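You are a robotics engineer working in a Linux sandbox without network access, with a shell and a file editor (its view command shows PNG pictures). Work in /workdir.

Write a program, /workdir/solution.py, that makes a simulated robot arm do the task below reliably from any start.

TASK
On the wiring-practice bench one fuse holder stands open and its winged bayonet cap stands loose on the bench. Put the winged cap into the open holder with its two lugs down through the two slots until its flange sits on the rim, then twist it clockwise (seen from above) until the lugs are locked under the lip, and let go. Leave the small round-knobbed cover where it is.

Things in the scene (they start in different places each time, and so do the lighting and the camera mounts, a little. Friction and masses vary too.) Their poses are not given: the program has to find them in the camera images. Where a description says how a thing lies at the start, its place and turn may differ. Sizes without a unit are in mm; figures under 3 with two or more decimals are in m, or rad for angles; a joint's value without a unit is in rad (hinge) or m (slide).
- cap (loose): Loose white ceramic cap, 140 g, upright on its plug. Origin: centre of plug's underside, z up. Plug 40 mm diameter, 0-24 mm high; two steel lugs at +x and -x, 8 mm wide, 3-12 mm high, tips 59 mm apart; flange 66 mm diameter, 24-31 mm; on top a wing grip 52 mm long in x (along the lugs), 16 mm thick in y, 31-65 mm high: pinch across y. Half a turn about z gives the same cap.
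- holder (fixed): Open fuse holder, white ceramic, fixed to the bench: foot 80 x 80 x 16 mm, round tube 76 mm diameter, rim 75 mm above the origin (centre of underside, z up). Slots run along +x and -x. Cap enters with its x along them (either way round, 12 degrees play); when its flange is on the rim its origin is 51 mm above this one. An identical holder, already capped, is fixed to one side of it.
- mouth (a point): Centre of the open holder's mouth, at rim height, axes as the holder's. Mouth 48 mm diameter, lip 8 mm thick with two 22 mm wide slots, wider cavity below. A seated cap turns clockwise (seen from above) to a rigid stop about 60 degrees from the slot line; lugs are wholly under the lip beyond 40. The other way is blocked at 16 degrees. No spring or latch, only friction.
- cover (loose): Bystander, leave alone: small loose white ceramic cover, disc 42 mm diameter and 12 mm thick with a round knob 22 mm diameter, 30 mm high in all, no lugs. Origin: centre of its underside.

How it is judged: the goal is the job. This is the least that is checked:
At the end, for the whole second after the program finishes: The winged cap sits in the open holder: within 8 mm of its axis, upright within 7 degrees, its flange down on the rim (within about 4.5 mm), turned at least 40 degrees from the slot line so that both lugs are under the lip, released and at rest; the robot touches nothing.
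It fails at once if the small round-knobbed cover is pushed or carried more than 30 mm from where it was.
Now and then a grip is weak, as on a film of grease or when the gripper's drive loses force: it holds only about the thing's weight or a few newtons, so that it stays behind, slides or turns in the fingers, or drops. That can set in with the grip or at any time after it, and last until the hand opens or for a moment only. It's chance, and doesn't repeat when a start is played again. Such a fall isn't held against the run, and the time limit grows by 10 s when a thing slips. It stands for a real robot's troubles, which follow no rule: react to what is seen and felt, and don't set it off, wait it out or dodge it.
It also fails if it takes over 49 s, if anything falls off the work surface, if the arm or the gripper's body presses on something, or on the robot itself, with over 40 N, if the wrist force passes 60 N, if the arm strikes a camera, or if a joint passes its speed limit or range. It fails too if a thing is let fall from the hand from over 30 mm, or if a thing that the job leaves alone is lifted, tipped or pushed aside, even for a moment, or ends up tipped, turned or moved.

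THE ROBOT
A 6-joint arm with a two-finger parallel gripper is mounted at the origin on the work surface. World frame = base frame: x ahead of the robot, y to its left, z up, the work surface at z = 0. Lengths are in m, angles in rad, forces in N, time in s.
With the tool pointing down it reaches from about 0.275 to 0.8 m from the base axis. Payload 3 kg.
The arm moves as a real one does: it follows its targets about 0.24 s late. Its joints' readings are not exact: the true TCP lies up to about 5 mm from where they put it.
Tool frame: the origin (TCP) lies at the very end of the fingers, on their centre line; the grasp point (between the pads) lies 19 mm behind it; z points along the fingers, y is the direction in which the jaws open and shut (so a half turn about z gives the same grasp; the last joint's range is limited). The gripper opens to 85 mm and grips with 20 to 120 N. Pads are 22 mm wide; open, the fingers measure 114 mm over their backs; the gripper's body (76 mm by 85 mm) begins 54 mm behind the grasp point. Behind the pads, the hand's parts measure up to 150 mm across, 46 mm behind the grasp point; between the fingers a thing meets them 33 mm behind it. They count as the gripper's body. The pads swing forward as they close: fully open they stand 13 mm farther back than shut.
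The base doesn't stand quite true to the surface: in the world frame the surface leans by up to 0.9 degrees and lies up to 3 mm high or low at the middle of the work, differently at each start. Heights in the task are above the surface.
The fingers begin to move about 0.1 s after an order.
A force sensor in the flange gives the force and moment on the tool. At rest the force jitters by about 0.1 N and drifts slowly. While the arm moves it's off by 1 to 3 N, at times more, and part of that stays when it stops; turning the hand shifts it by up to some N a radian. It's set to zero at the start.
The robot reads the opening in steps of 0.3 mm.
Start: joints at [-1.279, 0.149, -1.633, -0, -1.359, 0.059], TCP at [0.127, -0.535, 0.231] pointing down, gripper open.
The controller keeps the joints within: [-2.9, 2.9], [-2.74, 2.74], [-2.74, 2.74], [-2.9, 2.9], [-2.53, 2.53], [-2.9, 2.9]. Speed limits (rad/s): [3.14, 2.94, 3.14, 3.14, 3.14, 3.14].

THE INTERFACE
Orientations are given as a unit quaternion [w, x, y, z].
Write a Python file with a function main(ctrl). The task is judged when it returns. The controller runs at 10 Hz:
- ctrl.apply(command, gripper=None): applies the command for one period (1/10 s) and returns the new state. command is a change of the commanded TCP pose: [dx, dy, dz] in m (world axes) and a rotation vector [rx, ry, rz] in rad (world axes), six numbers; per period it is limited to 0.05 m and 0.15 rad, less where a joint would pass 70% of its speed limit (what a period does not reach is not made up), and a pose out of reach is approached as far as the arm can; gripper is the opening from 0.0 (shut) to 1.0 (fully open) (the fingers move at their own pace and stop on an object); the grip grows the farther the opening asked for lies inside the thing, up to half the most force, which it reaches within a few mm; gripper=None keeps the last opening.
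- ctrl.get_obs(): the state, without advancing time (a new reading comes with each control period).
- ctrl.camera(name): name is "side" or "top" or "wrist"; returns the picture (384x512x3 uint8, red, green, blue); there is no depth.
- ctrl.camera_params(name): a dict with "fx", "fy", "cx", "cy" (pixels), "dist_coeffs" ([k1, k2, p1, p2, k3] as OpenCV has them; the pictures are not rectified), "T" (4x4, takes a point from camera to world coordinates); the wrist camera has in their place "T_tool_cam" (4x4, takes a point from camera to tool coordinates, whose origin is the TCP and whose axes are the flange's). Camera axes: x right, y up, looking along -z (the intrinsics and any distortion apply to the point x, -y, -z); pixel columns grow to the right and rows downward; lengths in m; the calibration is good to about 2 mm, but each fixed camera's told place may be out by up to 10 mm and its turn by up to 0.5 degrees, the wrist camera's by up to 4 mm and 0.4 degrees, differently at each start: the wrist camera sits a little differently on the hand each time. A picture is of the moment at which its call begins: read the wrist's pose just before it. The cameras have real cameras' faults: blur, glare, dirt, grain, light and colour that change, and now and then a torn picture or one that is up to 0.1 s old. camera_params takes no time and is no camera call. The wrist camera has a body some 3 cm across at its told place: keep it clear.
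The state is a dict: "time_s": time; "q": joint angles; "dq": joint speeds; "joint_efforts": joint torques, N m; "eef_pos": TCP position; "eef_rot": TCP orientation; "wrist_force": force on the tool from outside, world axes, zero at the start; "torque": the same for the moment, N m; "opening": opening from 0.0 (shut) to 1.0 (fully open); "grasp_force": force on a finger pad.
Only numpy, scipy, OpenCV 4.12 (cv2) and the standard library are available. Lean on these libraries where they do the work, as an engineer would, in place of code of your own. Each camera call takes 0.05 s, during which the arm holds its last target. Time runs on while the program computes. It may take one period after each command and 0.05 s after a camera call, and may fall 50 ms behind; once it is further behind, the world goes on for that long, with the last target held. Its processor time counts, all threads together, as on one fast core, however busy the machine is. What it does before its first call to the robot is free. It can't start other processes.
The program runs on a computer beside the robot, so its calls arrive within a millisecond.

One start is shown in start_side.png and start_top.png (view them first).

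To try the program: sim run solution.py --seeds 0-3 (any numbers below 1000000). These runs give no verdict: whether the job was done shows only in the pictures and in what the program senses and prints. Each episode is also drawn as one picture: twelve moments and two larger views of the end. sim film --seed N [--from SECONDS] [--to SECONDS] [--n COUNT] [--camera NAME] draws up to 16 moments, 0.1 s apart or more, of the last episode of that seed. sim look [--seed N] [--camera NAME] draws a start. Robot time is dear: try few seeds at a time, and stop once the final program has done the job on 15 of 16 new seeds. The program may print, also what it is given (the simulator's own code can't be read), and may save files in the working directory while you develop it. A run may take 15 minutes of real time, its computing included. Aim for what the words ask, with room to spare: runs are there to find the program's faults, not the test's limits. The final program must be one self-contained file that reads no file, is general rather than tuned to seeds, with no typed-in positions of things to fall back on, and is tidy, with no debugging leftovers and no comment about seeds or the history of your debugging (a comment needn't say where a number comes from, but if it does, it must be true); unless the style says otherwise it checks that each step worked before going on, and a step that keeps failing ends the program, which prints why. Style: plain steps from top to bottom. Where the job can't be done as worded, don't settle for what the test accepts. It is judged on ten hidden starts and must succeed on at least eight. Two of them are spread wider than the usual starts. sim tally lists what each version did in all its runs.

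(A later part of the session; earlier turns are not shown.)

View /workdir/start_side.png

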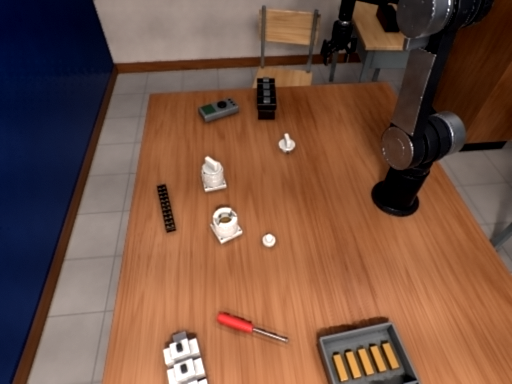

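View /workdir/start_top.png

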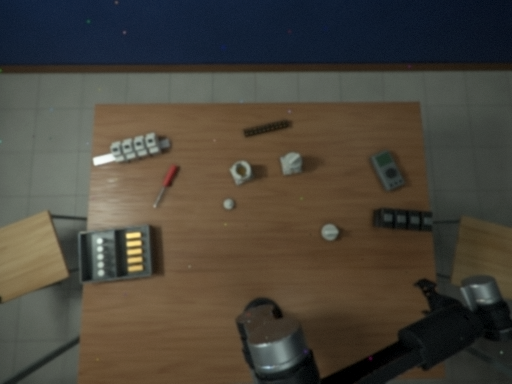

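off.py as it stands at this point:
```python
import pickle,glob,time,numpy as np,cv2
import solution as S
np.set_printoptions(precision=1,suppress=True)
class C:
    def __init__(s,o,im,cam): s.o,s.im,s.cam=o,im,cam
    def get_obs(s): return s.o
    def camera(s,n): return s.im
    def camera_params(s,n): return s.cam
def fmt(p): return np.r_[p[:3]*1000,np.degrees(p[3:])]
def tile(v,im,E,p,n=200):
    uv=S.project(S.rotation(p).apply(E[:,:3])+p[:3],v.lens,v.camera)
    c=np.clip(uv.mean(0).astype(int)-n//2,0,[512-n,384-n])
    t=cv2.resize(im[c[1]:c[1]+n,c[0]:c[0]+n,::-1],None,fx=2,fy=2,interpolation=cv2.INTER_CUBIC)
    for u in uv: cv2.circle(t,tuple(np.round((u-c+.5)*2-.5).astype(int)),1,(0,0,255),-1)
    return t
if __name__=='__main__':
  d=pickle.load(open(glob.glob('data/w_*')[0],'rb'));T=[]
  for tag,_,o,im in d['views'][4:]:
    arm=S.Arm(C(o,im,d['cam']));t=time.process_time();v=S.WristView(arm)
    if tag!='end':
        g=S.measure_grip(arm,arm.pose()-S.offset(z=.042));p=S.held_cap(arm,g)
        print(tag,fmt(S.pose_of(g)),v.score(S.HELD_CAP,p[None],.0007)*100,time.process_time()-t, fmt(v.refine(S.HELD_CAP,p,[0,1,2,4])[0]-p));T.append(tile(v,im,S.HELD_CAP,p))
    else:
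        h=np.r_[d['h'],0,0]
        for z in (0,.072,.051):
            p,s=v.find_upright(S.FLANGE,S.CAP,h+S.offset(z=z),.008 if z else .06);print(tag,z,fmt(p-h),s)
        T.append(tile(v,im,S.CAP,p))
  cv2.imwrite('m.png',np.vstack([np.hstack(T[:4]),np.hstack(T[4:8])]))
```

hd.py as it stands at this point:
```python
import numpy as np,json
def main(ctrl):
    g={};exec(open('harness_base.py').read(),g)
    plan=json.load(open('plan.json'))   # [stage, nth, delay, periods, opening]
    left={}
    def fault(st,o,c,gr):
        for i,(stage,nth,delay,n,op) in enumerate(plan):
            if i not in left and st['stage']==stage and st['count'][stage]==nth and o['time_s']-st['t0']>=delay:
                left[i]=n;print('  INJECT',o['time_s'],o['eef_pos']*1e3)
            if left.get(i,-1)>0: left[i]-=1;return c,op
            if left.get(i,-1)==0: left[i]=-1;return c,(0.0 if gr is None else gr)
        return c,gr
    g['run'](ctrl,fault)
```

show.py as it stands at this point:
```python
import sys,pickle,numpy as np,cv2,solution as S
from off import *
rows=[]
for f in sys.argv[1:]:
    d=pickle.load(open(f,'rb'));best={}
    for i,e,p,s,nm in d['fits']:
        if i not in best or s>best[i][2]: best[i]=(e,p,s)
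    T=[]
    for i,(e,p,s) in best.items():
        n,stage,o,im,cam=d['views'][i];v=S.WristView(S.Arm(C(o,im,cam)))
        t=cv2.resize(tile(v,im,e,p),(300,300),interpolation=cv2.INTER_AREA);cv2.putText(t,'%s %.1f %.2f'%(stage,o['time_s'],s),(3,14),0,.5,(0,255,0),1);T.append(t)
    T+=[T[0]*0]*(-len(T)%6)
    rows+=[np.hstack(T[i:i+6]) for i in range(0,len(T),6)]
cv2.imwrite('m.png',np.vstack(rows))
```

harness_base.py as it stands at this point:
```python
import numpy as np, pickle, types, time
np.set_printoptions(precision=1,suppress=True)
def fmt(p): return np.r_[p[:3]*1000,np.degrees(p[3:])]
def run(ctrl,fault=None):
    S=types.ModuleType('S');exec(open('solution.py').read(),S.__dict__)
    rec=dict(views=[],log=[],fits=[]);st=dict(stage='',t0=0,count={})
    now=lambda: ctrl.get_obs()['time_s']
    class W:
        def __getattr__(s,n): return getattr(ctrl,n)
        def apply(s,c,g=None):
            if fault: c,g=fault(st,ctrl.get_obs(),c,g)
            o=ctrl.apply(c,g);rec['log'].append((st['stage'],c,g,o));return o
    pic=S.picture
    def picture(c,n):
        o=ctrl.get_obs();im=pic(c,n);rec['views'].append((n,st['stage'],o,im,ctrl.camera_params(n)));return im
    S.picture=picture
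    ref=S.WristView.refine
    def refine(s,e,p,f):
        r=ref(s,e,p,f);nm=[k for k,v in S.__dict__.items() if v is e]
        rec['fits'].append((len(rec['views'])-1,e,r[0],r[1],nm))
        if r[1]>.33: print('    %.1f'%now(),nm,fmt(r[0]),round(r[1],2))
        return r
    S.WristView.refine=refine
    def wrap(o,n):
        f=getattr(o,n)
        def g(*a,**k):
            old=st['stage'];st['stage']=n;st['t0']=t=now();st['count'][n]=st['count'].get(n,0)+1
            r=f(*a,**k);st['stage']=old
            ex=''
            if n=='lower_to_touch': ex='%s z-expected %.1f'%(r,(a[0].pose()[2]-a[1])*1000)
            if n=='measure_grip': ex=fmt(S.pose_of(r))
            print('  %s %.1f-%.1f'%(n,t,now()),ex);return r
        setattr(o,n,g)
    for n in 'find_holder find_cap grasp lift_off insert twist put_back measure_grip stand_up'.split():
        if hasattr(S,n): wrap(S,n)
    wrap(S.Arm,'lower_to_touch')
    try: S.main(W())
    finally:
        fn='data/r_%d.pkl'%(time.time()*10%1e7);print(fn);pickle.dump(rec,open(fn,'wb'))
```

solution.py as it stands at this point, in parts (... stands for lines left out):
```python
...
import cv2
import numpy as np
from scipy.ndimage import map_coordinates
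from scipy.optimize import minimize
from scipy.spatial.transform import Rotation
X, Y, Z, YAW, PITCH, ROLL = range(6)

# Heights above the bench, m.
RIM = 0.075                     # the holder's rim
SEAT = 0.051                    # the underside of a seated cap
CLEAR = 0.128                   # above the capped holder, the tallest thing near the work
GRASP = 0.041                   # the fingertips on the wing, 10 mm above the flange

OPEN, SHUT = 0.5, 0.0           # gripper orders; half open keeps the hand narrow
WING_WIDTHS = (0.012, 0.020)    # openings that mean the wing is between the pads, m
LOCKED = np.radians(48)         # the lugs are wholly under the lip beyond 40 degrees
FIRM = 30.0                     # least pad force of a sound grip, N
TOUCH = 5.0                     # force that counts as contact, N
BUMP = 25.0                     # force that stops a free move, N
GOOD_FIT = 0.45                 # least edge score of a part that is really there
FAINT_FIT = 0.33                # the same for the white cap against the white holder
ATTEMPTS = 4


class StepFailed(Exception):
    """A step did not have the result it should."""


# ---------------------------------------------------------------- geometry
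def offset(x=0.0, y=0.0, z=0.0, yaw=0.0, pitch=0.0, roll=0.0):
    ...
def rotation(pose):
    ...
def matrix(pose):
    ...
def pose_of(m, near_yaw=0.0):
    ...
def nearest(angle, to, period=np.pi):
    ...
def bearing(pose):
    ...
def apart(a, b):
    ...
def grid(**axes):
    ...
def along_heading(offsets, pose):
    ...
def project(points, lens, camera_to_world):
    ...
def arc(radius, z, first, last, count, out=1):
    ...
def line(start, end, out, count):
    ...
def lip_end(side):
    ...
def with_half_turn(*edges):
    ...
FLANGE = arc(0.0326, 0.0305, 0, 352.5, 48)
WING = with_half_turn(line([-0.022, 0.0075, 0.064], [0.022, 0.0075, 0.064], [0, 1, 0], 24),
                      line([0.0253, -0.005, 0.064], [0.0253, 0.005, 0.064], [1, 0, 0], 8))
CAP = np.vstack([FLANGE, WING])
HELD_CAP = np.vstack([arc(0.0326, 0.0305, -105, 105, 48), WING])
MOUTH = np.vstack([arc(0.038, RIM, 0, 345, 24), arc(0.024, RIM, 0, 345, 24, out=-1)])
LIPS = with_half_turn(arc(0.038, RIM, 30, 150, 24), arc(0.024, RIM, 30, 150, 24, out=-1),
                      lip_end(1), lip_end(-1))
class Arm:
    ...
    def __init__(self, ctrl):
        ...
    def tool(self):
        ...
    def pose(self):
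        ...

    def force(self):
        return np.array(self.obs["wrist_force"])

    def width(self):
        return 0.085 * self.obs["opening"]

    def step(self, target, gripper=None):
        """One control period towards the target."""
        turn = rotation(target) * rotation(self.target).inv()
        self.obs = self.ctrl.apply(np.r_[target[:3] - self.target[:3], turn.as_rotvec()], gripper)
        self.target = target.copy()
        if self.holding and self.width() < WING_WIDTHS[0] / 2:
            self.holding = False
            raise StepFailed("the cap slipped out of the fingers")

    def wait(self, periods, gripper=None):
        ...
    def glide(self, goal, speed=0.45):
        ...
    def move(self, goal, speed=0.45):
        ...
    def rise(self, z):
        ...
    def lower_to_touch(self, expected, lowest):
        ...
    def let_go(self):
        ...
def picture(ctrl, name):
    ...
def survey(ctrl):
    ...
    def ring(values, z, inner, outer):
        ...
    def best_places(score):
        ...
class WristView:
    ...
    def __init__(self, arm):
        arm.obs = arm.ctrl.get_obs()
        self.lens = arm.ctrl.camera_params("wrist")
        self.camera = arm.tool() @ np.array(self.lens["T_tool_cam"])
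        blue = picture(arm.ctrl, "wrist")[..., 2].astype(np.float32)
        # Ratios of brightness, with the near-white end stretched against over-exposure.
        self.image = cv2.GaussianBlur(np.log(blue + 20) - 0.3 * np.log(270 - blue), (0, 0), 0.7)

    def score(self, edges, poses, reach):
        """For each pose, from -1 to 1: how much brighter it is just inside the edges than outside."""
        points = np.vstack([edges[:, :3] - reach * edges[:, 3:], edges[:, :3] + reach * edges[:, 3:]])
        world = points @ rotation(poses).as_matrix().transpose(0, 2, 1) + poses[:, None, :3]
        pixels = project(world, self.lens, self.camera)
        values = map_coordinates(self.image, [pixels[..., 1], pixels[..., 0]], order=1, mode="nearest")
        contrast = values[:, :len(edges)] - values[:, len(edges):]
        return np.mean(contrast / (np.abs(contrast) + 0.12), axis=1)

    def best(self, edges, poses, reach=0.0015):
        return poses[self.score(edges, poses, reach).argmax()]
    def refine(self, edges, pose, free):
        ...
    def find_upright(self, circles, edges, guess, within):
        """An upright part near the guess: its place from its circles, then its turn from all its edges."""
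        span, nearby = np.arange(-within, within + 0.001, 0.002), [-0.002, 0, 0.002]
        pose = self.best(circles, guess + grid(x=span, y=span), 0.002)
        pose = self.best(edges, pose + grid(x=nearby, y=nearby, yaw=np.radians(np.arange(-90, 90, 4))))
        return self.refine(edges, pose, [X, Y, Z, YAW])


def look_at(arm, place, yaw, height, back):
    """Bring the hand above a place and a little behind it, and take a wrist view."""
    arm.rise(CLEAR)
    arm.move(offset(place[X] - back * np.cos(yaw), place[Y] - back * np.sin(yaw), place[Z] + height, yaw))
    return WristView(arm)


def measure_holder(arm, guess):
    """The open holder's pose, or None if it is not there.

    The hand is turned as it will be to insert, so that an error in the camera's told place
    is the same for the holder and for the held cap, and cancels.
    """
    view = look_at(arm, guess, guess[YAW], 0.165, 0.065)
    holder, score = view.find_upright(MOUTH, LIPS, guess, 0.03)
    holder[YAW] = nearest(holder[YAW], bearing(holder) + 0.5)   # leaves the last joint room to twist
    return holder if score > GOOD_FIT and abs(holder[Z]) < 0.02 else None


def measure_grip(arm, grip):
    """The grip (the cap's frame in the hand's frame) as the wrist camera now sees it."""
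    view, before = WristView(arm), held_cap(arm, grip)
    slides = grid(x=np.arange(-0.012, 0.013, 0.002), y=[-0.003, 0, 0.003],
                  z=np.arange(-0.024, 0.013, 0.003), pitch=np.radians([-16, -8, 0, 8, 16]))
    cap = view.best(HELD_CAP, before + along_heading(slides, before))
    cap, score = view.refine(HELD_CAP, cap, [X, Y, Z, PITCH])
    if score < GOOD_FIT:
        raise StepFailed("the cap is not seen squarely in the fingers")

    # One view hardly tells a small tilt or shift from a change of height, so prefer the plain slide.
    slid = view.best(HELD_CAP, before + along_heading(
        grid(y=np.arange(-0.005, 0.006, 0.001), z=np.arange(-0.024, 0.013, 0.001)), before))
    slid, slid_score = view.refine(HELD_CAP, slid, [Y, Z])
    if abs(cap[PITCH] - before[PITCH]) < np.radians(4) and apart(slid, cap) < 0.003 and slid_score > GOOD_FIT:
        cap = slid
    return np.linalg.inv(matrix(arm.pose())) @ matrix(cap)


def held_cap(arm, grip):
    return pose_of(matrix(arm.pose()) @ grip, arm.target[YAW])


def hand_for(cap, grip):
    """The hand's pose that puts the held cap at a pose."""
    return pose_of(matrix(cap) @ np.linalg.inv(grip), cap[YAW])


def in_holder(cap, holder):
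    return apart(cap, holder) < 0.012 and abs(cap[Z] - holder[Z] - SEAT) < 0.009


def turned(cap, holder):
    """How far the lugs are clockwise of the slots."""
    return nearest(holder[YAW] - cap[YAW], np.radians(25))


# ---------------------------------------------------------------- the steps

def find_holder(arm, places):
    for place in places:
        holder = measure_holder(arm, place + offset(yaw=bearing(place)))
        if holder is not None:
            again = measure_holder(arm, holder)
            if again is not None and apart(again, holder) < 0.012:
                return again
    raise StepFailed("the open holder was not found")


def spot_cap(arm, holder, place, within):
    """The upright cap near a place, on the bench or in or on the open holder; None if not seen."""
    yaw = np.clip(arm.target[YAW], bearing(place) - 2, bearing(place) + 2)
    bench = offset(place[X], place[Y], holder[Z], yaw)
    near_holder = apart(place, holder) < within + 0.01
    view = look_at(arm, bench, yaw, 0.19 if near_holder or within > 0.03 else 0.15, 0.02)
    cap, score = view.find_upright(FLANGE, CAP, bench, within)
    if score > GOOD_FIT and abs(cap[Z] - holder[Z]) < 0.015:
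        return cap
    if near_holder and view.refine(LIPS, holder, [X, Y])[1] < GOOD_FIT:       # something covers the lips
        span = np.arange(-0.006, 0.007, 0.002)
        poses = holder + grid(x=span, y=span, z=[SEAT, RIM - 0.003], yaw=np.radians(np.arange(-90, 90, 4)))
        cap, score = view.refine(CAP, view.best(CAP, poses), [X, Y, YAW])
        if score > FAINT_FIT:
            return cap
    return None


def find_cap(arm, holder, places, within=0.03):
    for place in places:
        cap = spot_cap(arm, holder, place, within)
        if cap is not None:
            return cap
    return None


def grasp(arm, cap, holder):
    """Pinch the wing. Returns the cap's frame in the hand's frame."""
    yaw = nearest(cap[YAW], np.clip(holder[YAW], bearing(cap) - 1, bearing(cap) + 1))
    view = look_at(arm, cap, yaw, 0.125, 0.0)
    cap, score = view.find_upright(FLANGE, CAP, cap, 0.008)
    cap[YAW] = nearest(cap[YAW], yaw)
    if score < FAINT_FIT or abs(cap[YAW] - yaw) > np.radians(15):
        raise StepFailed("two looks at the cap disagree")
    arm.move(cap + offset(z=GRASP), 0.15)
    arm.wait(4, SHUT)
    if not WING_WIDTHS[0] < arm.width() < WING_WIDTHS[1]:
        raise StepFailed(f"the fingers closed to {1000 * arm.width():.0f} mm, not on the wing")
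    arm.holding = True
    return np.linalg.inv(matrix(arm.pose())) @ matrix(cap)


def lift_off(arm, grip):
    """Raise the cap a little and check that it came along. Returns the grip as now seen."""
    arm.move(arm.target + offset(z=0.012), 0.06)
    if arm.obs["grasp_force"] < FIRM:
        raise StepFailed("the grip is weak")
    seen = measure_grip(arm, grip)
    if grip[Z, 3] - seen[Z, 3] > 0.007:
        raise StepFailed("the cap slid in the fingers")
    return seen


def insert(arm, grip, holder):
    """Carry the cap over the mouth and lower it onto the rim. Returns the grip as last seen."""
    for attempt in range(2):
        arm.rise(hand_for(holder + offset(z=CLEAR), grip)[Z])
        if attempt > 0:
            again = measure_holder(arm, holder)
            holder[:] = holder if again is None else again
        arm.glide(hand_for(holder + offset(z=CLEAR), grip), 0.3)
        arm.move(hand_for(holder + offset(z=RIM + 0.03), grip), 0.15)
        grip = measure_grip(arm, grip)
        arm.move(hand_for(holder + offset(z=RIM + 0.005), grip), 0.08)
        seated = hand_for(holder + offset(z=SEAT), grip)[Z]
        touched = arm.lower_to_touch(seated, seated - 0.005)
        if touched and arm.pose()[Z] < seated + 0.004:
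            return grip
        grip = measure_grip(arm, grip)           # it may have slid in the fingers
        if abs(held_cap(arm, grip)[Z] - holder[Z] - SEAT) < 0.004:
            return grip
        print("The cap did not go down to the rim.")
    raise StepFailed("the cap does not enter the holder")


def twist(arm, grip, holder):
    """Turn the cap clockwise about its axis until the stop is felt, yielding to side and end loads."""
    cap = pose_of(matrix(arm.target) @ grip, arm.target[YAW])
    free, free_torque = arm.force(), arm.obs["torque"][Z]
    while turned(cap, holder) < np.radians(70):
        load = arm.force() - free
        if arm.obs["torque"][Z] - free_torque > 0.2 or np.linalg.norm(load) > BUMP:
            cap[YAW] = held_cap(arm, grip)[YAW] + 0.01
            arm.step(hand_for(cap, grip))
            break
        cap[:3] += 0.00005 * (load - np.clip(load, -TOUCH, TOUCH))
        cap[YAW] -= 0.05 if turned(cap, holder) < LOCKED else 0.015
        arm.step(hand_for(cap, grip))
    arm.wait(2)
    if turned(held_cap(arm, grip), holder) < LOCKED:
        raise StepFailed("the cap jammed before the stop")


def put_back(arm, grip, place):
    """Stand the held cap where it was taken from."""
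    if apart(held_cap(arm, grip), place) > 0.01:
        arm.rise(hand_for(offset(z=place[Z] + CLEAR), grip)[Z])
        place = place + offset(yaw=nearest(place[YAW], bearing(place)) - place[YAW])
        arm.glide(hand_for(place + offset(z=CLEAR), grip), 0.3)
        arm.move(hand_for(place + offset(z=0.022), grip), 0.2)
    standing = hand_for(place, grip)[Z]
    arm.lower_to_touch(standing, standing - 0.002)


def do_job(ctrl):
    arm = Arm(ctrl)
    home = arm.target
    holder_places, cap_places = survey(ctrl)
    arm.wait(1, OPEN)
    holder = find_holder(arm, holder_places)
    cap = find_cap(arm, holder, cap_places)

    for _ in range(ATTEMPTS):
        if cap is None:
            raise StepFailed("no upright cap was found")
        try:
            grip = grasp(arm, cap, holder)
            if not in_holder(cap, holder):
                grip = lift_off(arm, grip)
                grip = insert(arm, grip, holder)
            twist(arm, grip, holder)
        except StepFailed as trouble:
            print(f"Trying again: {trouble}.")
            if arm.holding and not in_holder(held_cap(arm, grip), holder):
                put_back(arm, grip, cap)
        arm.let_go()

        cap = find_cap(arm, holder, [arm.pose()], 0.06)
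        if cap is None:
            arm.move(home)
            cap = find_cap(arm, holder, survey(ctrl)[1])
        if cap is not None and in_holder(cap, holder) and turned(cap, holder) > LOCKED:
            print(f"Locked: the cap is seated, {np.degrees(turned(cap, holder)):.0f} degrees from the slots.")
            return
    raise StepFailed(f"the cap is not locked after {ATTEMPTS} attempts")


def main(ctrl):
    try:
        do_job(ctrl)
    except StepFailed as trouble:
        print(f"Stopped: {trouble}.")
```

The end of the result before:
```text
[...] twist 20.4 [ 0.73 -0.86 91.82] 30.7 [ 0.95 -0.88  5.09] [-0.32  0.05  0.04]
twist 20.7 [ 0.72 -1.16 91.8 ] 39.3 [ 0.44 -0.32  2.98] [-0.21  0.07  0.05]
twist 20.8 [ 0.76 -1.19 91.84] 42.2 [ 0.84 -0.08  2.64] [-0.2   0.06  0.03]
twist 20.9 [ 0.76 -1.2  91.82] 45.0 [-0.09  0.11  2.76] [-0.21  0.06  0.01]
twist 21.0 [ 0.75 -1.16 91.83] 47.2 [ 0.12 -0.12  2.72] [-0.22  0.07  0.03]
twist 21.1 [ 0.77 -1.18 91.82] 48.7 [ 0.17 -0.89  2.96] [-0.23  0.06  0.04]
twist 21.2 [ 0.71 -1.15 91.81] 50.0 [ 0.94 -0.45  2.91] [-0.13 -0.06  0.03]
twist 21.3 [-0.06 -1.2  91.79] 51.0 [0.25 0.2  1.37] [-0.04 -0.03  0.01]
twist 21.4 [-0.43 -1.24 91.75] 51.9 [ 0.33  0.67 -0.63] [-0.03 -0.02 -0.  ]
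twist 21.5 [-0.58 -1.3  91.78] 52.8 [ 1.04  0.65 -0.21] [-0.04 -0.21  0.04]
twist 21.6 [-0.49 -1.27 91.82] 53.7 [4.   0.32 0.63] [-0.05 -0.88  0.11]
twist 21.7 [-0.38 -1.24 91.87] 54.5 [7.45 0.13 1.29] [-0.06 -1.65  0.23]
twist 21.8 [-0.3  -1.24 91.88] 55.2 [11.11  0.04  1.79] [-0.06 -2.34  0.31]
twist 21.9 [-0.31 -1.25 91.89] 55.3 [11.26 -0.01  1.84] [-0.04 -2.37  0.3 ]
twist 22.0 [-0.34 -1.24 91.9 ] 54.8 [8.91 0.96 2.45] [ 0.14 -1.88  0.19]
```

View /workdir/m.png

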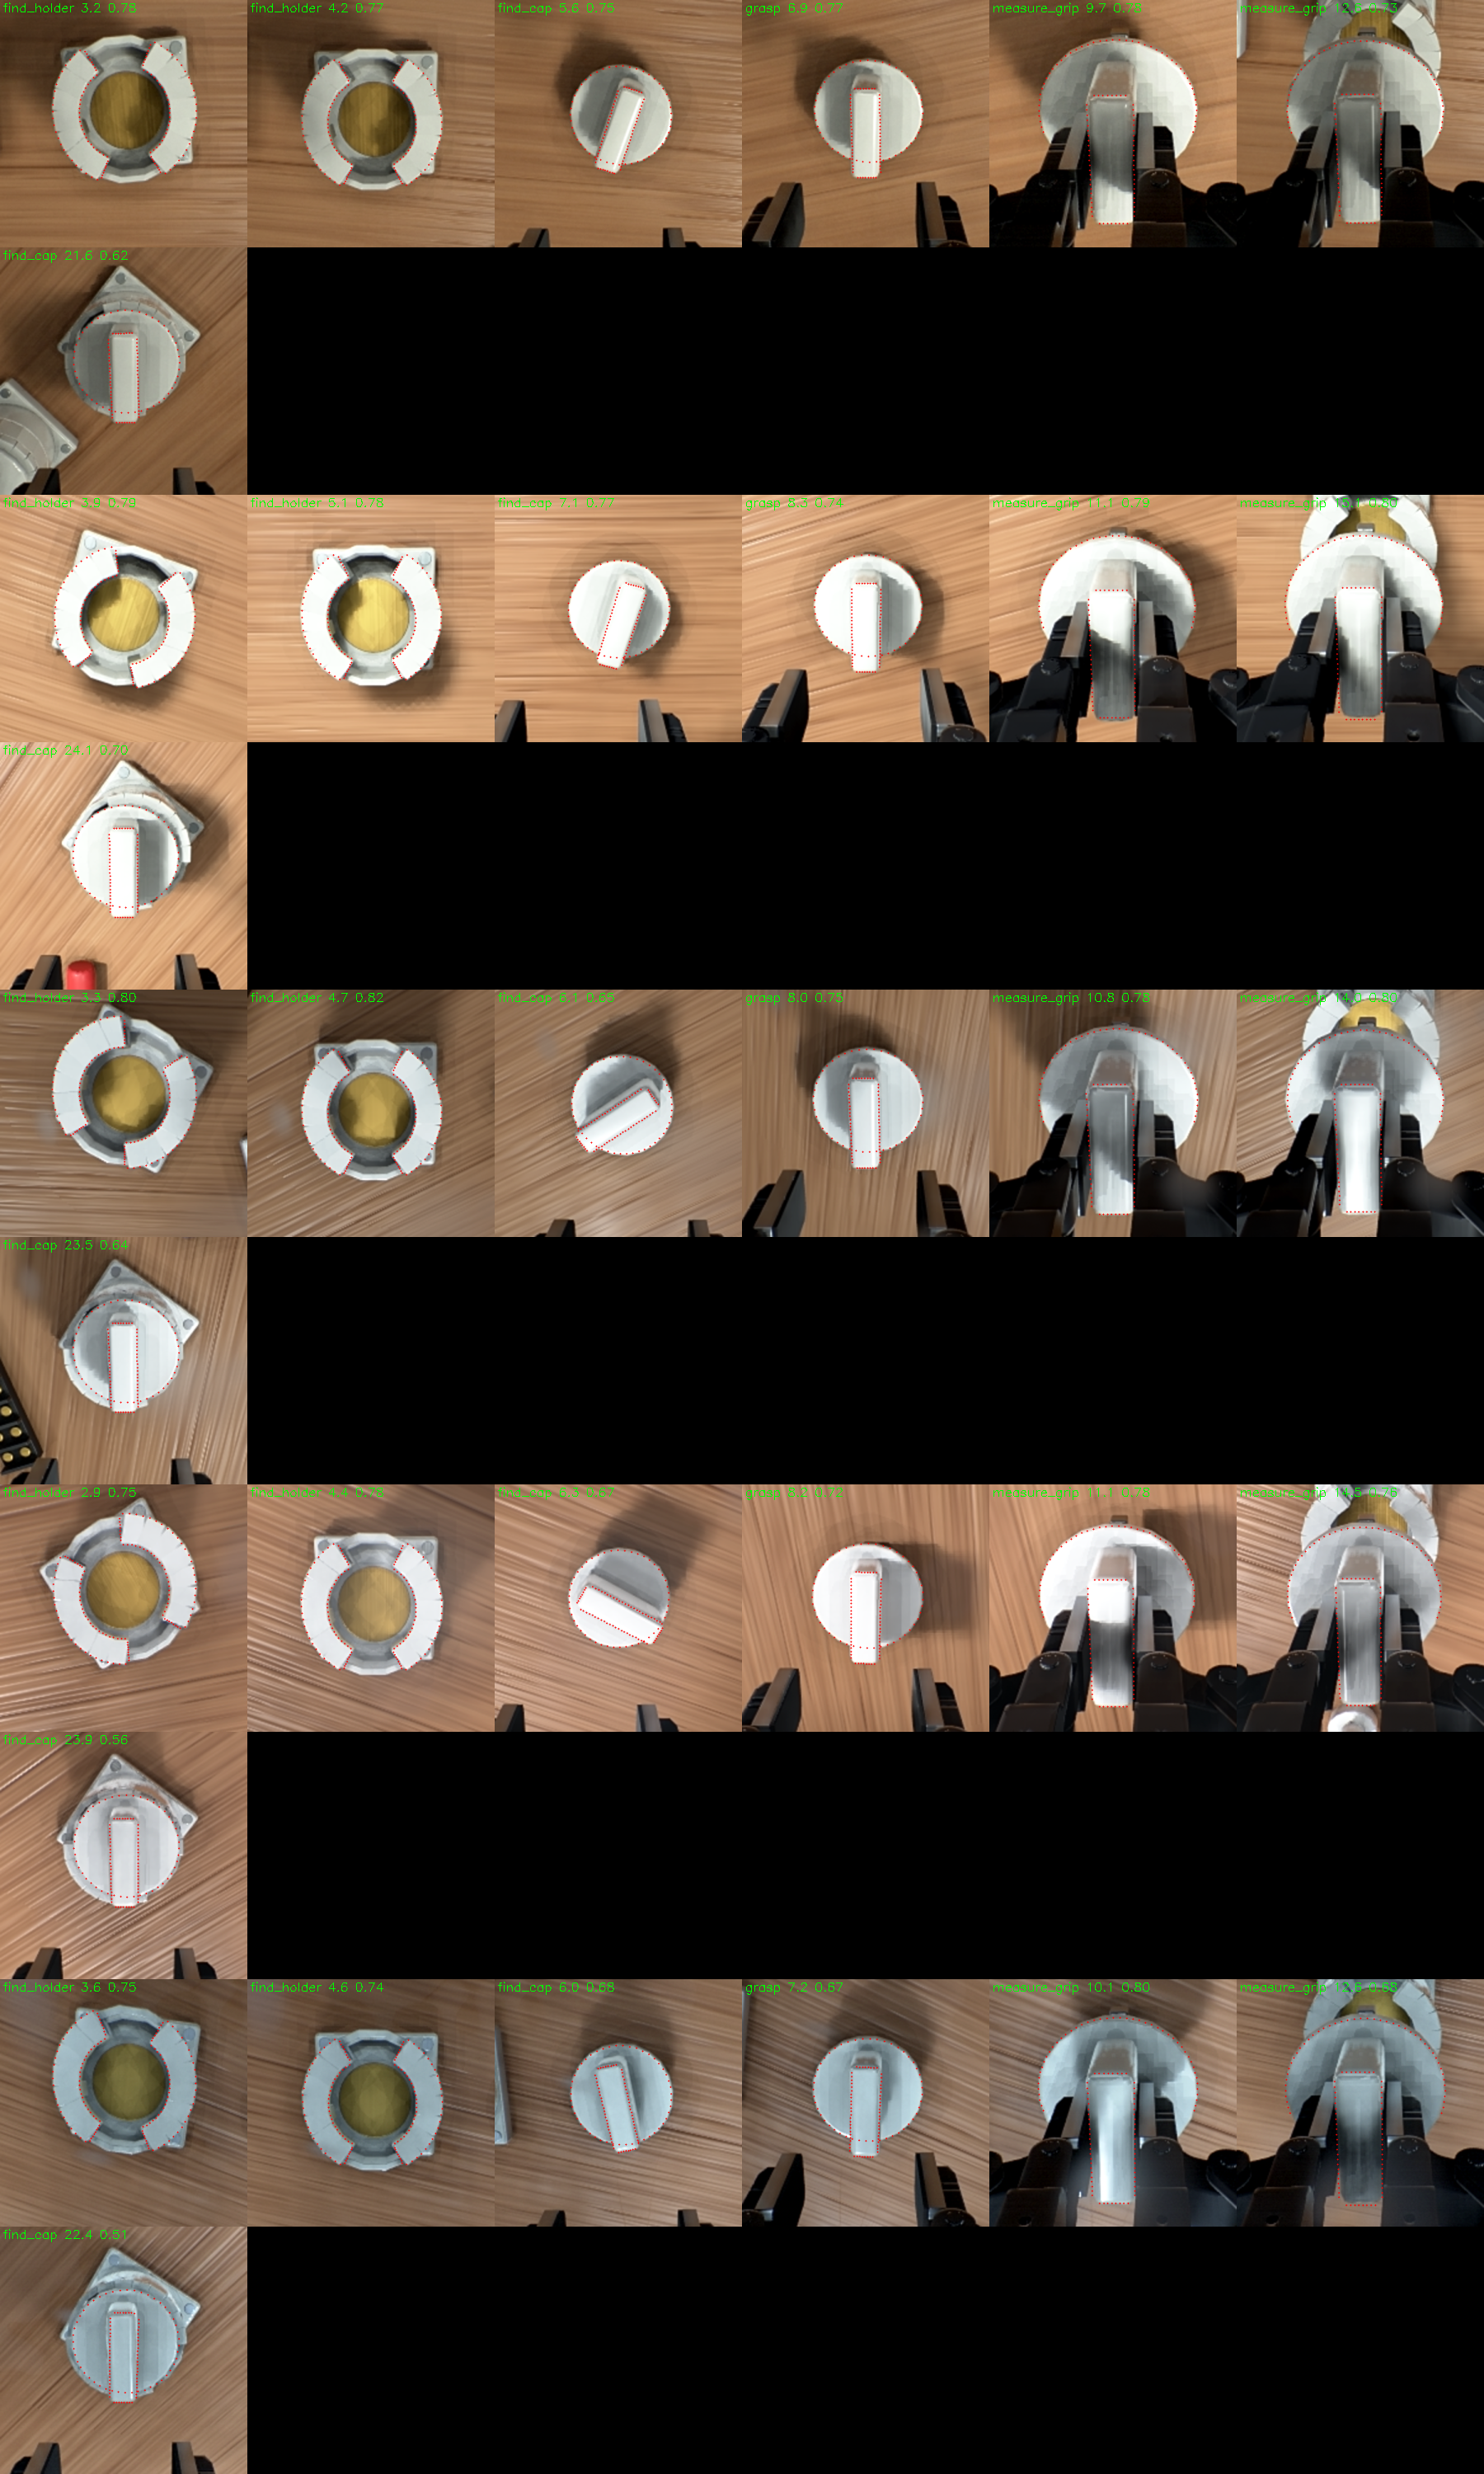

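```bash
cd /workdir; python3 - <<'E'
s=open('solution.py').read()
def rep(a,b):
    global s
    assert s.count(a)==1,a
    s=s.replace(a,b)
rep("OPEN, SHUT = 0.5, 0.0           # gripper orders; half open keeps the hand narrow","OPEN, SHUT = 0.45, 0.0          # gripper orders; partly open keeps the hand narrow")
rep("LOCKED = np.radians(48) ","LOCKED = np.radians(45) ")
rep("BUMP = 25.0 ","STOP_TORQUE = 0.45              # torque that counts as the holder's stop, N m\nBUMP = 25.0 ")
rep('''    def score(self, edges, poses, reach):
        """For each pose, from -1 to 1: how much brighter it is just inside the edges than outside."""
        points = np.vstack([edges[:, :3] - reach * edges[:, 3:], edges[:, :3] + reach * edges[:, 3:]])
        world = points @ rotation(poses).as_matrix().transpose(0, 2, 1) + poses[:, None, :3]
        pixels = project(world, self.lens, self.camera)
''','''    def pixels(self, points, poses):
        """Where a part's points appear, for each of its poses."""
        world = points @ rotation(poses).as_matrix().transpose(0, 2, 1) + poses[:, None, :3]
        return project(world, self.lens, self.camera)

    def score(self, edges, poses, reach):
        """For each pose, from -1 to 1: how much brighter it is just inside the edges than outside."""
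        points, out = edges[:, :3], edges[:, 3:]
        pixels = self.pixels(np.vstack([points - reach * out, points + reach * out]), poses)
''')
a=s.index("def measure_holder")
s=s[:a]+'''def measure_holder(arm, guess):
    """The open holder's pose, seen with the hand turned to the guess's yaw; None if it is not there."""
    view = look_at(arm, guess, guess[YAW], 0.165, 0.065)
    holder, score = view.find_upright(MOUTH, LIPS, guess, 0.03)
    holder[YAW] = nearest(holder[YAW], guess[YAW])
    return holder if score > GOOD_FIT and abs(holder[Z]) < 0.025 else None


def measure_cap(arm, holder, place, within):
    """The pose of the upright cap near a place, on the bench or in the open holder; None if not seen."""
    yaw = np.clip(arm.target[YAW], bearing(place) - 2, bearing(place) + 2)
    guess = offset(place[X], place[Y], holder[Z], yaw)
    view = look_at(arm, guess, yaw, 0.12 + within, 0.02)
    cap, score = view.find_upright(FLANGE, CAP, guess, within)
    if score > GOOD_FIT and abs(cap[Z] - holder[Z]) < 0.02 and apart(cap, holder) > 0.05:
        return cap

    if apart(place, holder) < within and view.refine(LIPS, holder, [X, Y])[1] < GOOD_FIT:
        # The lips are hidden: the cap may be seated, or standing on them by its lugs.
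        span = np.arange(-0.006, 0.007, 0.002)
        poses = holder + grid(x=span, y=span, z=[SEAT, RIM - 0.003], yaw=HALF_TURN)
        cap, score = view.refine(CAP, view.best(CAP, poses), [X, Y, YAW])
        if score > FAINT_FIT:
            return cap
    return None


def measure_grip(arm, grip):
    """The grip (the cap's frame in the hand's frame) as the wrist camera now sees it."""
    view, before = WristView(arm), held_cap(arm, grip)
    slides = grid(x=np.arange(-0.012, 0.013, 0.002), y=[-0.003, 0, 0.003],
                  z=np.arange(-0.024, 0.013, 0.003), pitch=np.radians([-16, -8, 0, 8, 16]))
    cap = view.best(HELD_CAP, before + along_heading(slides, before))
    cap, score = view.refine(HELD_CAP, cap, [X, Y, Z, PITCH])
    if score < GOOD_FIT:
        raise StepFailed("the cap is not seen squarely in the fingers")

    # One view is vague along its line of sight. Unless the cap has clearly moved in the
    # picture, take from it only the sideways place to which the fingers have pushed it.
    sideways = (np.linalg.inv(matrix(before)) @ matrix(cap))[Y, 3]
    unmoved = before + along_heading(grid(y=[sideways]), before)[0]
    seen, expected = view.pixels(HELD_CAP[:, :3], np.array([cap, unmoved]))
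    if np.linalg.norm(seen - expected, axis=1).mean() < 4:
        cap = unmoved
    return np.linalg.inv(matrix(arm.pose())) @ matrix(cap)


def held_cap(arm, grip):
    return pose_of(matrix(arm.pose()) @ grip, arm.target[YAW])


def hand_for(cap, grip):
    """The hand's pose that puts the held cap at a pose."""
    return pose_of(matrix(cap) @ np.linalg.inv(grip), cap[YAW])


def is_seated(cap, holder):
    return apart(cap, holder) < 0.012 and abs(cap[Z] - holder[Z] - SEAT) < 0.008


def turned(cap, holder):
    """How far the lugs are clockwise of the slots."""
    return nearest(holder[YAW] - cap[YAW], np.radians(25))


# ---------------------------------------------------------------- the steps

def find_holder(arm, places):
    """Find the open holder, then measure it with the hand turned as it will be to insert.

    An error in the camera's told place is then the same for the holder and the held cap, and cancels.
    """
    for place in places:
        rough = measure_holder(arm, place + offset(yaw=bearing(place)))
        if rough is not None:
            rough[YAW] = nearest(rough[YAW], bearing(rough) + 0.5)  # leaves the last joint room to twist
            holder = measure_holder(arm, rough)
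            if holder is not None and apart(holder, rough) < 0.012:
                return holder
    raise StepFailed("the open holder was not found")


def find_cap(arm, holder, places):
    for place in places:
        cap = measure_cap(arm, holder, place, 0.03)
        if cap is not None:
            return cap
    raise StepFailed("no upright cap was found; it may have fallen over")


def grasp(arm, cap, holder):
    """Look again with the jaws square to the wing, and pinch it. Returns the grip."""
    yaw = nearest(cap[YAW], np.clip(holder[YAW], bearing(cap) - 1, bearing(cap) + 1))
    view = look_at(arm, cap, yaw, 0.125, 0.0)
    cap, score = view.find_upright(FLANGE, CAP, cap, 0.008)
    cap[YAW] = nearest(cap[YAW], yaw)
    if score < FAINT_FIT or abs(cap[YAW] - yaw) > np.radians(15):
        raise StepFailed("two looks at the cap disagree")
    arm.move(cap + offset(z=GRASP), 0.15)
    arm.wait(4, SHUT)
    if not arm.on_wing():
        raise StepFailed(f"the fingers closed to {1000 * arm.width():.0f} mm, not on the wing")
    arm.holding = True
    return np.linalg.inv(matrix(arm.pose())) @ matrix(cap)


def lift_off(arm, grip):
    """Raise the cap a little and check that it came along. Returns the grip as now seen."""
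    arm.move(arm.target + offset(z=0.012), 0.06)
    if arm.obs["grasp_force"] < FIRM:
        raise StepFailed("the grip is weak")
    seen = measure_grip(arm, grip)
    if grip[Z, 3] - seen[Z, 3] > 0.008:
        raise StepFailed("the cap slid in the fingers")
    return seen


def carry(arm, grip, place, height):
    """Take the held cap over everything else to a height above a place."""
    high = hand_for(place + offset(z=CLEAR), grip)
    arm.rise(high[Z])
    arm.glide(high, 0.3)
    arm.move(hand_for(place + offset(z=height), grip), 0.15)


def insert(arm, grip, holder):
    """Lower the lugs through the slots until the flange meets the rim. Returns the grip as last seen."""
    for _ in range(2):
        grip = measure_grip(arm, grip)
        arm.move(hand_for(holder + offset(z=RIM + 0.005), grip), 0.08)
        seated = hand_for(holder + offset(z=SEAT), grip)[Z]
        touched = arm.lower_to_touch(seated, seated - 0.006)
        if not (touched and is_seated(held_cap(arm, grip), holder)):
            grip = measure_grip(arm, grip)                          # it may have slid in the fingers
        if is_seated(held_cap(arm, grip), holder):
            return grip

        print("The cap stopped short of the rim; looking at the holder again.")
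        arm.rise(hand_for(holder + offset(z=CLEAR), grip)[Z])
        again = measure_holder(arm, holder)
        if again is not None:
            holder[:] = again
        carry(arm, grip, holder, RIM + 0.03)
    raise StepFailed("the cap does not enter the holder")


def twist(arm, grip, holder):
    """Turn the cap clockwise about its axis until the stop is felt, yielding to side and end loads."""
    grip = grip.copy()
    grip[Y, 3] = 0                      # the wing is truly midway between the pads, wherever it is seen
    cap = pose_of(matrix(arm.target) @ grip, arm.target[YAW])
    free_force, free_torque = arm.force(), arm.obs["torque"][Z]
    while arm.obs["torque"][Z] - free_torque < STOP_TORQUE:
        load = arm.force() - free_force
        if turned(cap, holder) > np.radians(72) or np.linalg.norm(load) > BUMP:
            raise StepFailed("the twist did not end at the stop")
        cap[:3] += 0.00005 * (load - np.clip(load, -TOUCH, TOUCH))
        cap[YAW] -= 0.05 if turned(cap, holder) < LOCKED else 0.015
        arm.step(hand_for(cap, grip))
    cap[YAW] = held_cap(arm, grip)[YAW] + 0.01
    arm.step(hand_for(cap, grip))
    arm.wait(2)
    if turned(cap, holder) < LOCKED or not arm.on_wing():
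        raise StepFailed("the cap jammed before the stop")


def put_back(arm, grip, place):
    """Stand the held cap where it was taken from."""
    if apart(held_cap(arm, grip), place) > 0.01:
        carry(arm, grip, offset(*place[:3], yaw=bearing(place)), 0.022)
    standing = hand_for(place, grip)[Z]
    arm.lower_to_touch(standing, standing - 0.002)


def fit_cap(arm, cap, holder):
    """One try at the job, from wherever the cap is. It ends with the cap resting on something."""
    grip = grasp(arm, cap, holder)
    if not is_seated(cap, holder):
        try:
            grip = lift_off(arm, grip)
            carry(arm, grip, holder, RIM + 0.03)
            grip = insert(arm, grip, holder)
        except StepFailed:
            if arm.holding and not is_seated(held_cap(arm, grip), holder):
                put_back(arm, grip, cap)
            raise
    twist(arm, grip, holder)


def do_job(ctrl):
    arm = Arm(ctrl)
    out_of_view = arm.target
    holder_places, cap_places = survey(ctrl)
    arm.wait(1, OPEN)
    holder = find_holder(arm, holder_places)
    cap = find_cap(arm, holder, cap_places)

    for _ in range(ATTEMPTS):
        try:
            fit_cap(arm, cap, holder)
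            felt_stop = True
        except StepFailed as trouble:
            print(f"This try failed: {trouble}.")
            felt_stop = False
        arm.let_go()

        cap = measure_cap(arm, holder, arm.pose(), 0.07)
        if cap is not None and is_seated(cap, holder) and turned(cap, holder) > LOCKED:
            print(f"Locked: the cap is seen seated, {np.degrees(turned(cap, holder)):.0f} degrees from the slots.")
            return
        if felt_stop:
            print("The rim and the stop were felt, but the last picture does not confirm the lock.")
            return
        if cap is None:
            arm.move(out_of_view)
            cap = find_cap(arm, holder, survey(ctrl)[1])
    raise StepFailed(f"the cap is not locked after {ATTEMPTS} tries")


def main(ctrl):
    try:
        do_job(ctrl)
    except StepFailed as trouble:
        print(f"Stopped: {trouble}.")
'''
rep("yaw=np.radians(np.arange(-90, 90, 4))))","yaw=HALF_TURN))")
rep("ATTEMPTS = 4\n","HALF_TURN = np.radians(np.arange(-90, 90, 4))    # the yaws to search; both parts repeat after these\nATTEMPTS = 4\n")
rep('''    def step(self''','''    def on_wing(self):
        return WING_WIDTHS[0] < self.width() < WING_WIDTHS[1]

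    def step(self''')
open('solution.py','w').write(s)
E
sed -i "s/lift_off insert/lift_off carry measure_cap insert/" harness_base.py
cat > eg.py <<'E'
import pickle,glob,numpy as np,solution as S
from off import *
for f in sorted(glob.glob('data/r_2157*')):
    d=pickle.load(open(f,'rb'));g=S.matrix(S.offset(-.0005,0,-.0422));out=[]
    for n,stage,o,im,cam in d['views']:
        if stage=='measure_grip': g=S.measure_grip(S.Arm(C(o,im,cam)),g);out.append(fmt(S.pose_of(g)))
    print(f,*out,'min pad force',min(o['grasp_force'] for s,_,_,o in d['log'] if s in('insert','twist')))
E
python3 eg.py
echo '[["insert",1,0.0,3,0.215]]' > plan.json; sim run hd.py --seeds 0 | grep -v "HELD"
echo '[["carry",1,0.55,3,0.215],["twist",1,0.5,40,0.5]]' > plan.json; sim run hd.py --seeds 2 | grep -v HELD; python3 show.py $(ls -tr data/r_*|tail -2)
```

View /workdir/m.png

```text
data/r_2157231.pkl [ -0.5  -0.7 -42.2   0.    0.    0. ] [ -0.5  -0.6 -42.2   0.    0.    0. ] min pad force 59.00940656661987
data/r_2157245.pkl [ -0.5  -0.1 -42.2   0.    0.    0. ] [ -0.5   0.  -42.2   0.    0.    0. ] min pad force 59.15991425514221
data/r_2157254.pkl [ -0.5  -2.2 -42.2   0.    0.    0. ] [ -0.5  -2.1 -42.2   0.    0.    0. ] min pad force 59.50828313827515
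data/r_2157372.pkl [ -0.5   0.5 -42.2   0.   -0.   -0. ] [ -0.5   0.6 -42.2   0.    0.    0. ] min pad force 59.86358463764191
data/r_2157520.pkl [ -0.5   1.  -42.2   0.    0.    0. ] [ -0.5   0.9 -42.2   0.    0.    0. ] min pad force 60.340797901153564
data/r_2157546.pkl [ -0.5  -3.8 -42.2   0.    0.   -0. ] [ -0.5  -3.7 -42.2   0.    0.   -0. ] min pad force 59.64125454425812
data/r_2157649.pkl [ -0.5  -1.  -42.2   0.    0.    0. ] [ -0.5  -0.5 -42.2   0.    0.   -0. ] min pad force 59.907665848731995
data/r_2157662.pkl [ -0.5  -1.4 -42.2   0.    0.    0. ] [ -0.5  -1.4 -42.2   0.    0.    0. ] min pad force 59.23035264015198
seed 0: ran (27.27 s, 1.17 s of it while the program computed)
  peaks (forces smoothed over 0.04 s; joint_speed as a share of its limit): {'wrist_N': 24.62, 'joint_speed': 0.44}
  printed:
        3.7 ['LIPS'] [644.9  66.2   5.8 -28.6   0.    0. ] 0.76
        5.2 ['LIPS'] [644.5  67.2   5.9 -28.5   0.    0. ] 0.78
      find_holder 0.4-5.2 
        6.4 ['CAP'] [450.8  91.6   6.1 -80.4   0.    0. ] 0.62
      measure_cap 5.2-6.4 
      find_cap 5.2-6.4 
        8.2 ['CAP'] [450.8  94.    3.8 -80.5   0.    0. ] 0.61
      grasp 6.4-9.8 
      measure_grip 10.8-11.2 [ -0.2  -2.1 -41.9  -0.    0.1  -0.1]
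      lift_off 9.8-11.2 
      carry 11.2-13.9 
      measure_grip 13.9-14.1 [ -0.2  -1.2 -41.9  -0.    0.1  -0.1]
      INJECT 14.1333 [645.9  68.4 153.5]
    This try failed: the cap slipped out of the fingers.
        16.6 ['LIPS'] [644.4  67.2   5.9 -28.5   0.    0. ] 0.44
        16.8 ['CAP'] [642.6  67.   56.9 -17.2   0.    0. ] 0.57
      measure_cap 15.0-16.8 
        17.9 ['CAP'] [643.2  66.1  59.1 -19.4   0.    0. ] 0.51
      grasp 16.8-19.6 
      twist 19.6-23.8 
        26.0 ['CAP'] [642.8  62.9  77.9 -84.7   0.    0. ] 0.39
      measure_cap 24.2-26.0 
    The rim and the stop were felt, but the last picture does not confirm the lock.
    data/r_2160479.pkl
seed 0 drawn, picture: /workdir/pics/film_22_0.png
1 run
seed 2: ran (34.47 s, 1.02 s of it while the program computed)
  peaks (forces smoothed over 0.04 s; joint_speed as a share of its limit): {'wrist_N': 16.38, 'joint_speed': 0.4}
  printed:
        3.6 ['LIPS'] [620.1 136.2   1.5 -23.6   0.    0. ] 0.73
        5.0 ['LIPS'] [619.6 137.9   2.  -24.1   0.    0. ] 0.75
      find_holder 0.3-5.0 
        6.8 ['CAP'] [ 545.9 -127.    -2.   -33.7    0.     0. ] 0.76
      measure_cap 5.0-6.8 
      find_cap 5.0-6.8 
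        7.8 ['CAP'] [ 545.8 -126.8   -2.2  -33.6    0.     0. ] 0.74
      grasp 6.8-9.5 
      measure_grip 10.5-10.8 [ -0.8  -0.6 -42.    0.    0.1   0. ]
      lift_off 9.5-10.8 
      INJECT 11.4 [ 546.4 -127.1  107.8]
    This try failed: the cap slipped out of the fingers.
        13.4 ['CAP'] [ 541.  -111.4   -2.6    5.6    0.     0. ] 0.69
      measure_cap 12.3-13.4 
        15.1 ['CAP'] [ 542.3 -112.8   -1.7    6.1    0.     0. ] 0.73
      grasp 13.4-16.8 
      measure_grip 17.8-18.1 [ -0.3  -0.6 -42.   -0.    0.1   0. ]
      lift_off 16.8-18.1 
      carry 18.1-21.1 
      measure_grip 21.1-21.4 [ -0.3  -0.6 -42.   -0.    0.1   0. ]
      lower_to_touch 22.3-26.3 True z-expected -0.6
      insert 21.1-26.3 
      INJECT 26.8 [620.3 138.3  94.4]
    This try failed: the twist did not end at the stop.
        32.9 ['CAP'] [623.3 162.1  12.1 -82.8   0.    0. ] 0.38
        33.2 ['CAP'] [620.5 140.8  53.  -82.6   0.    0. ] 0.53
      measure_cap 31.4-33.2 
    Locked: the cap is seen seated, 58 degrees from the slots.
    data/r_2160899.pkl
seed 2 drawn, picture: /workdir/pics/film_23_2.png
1 run
```

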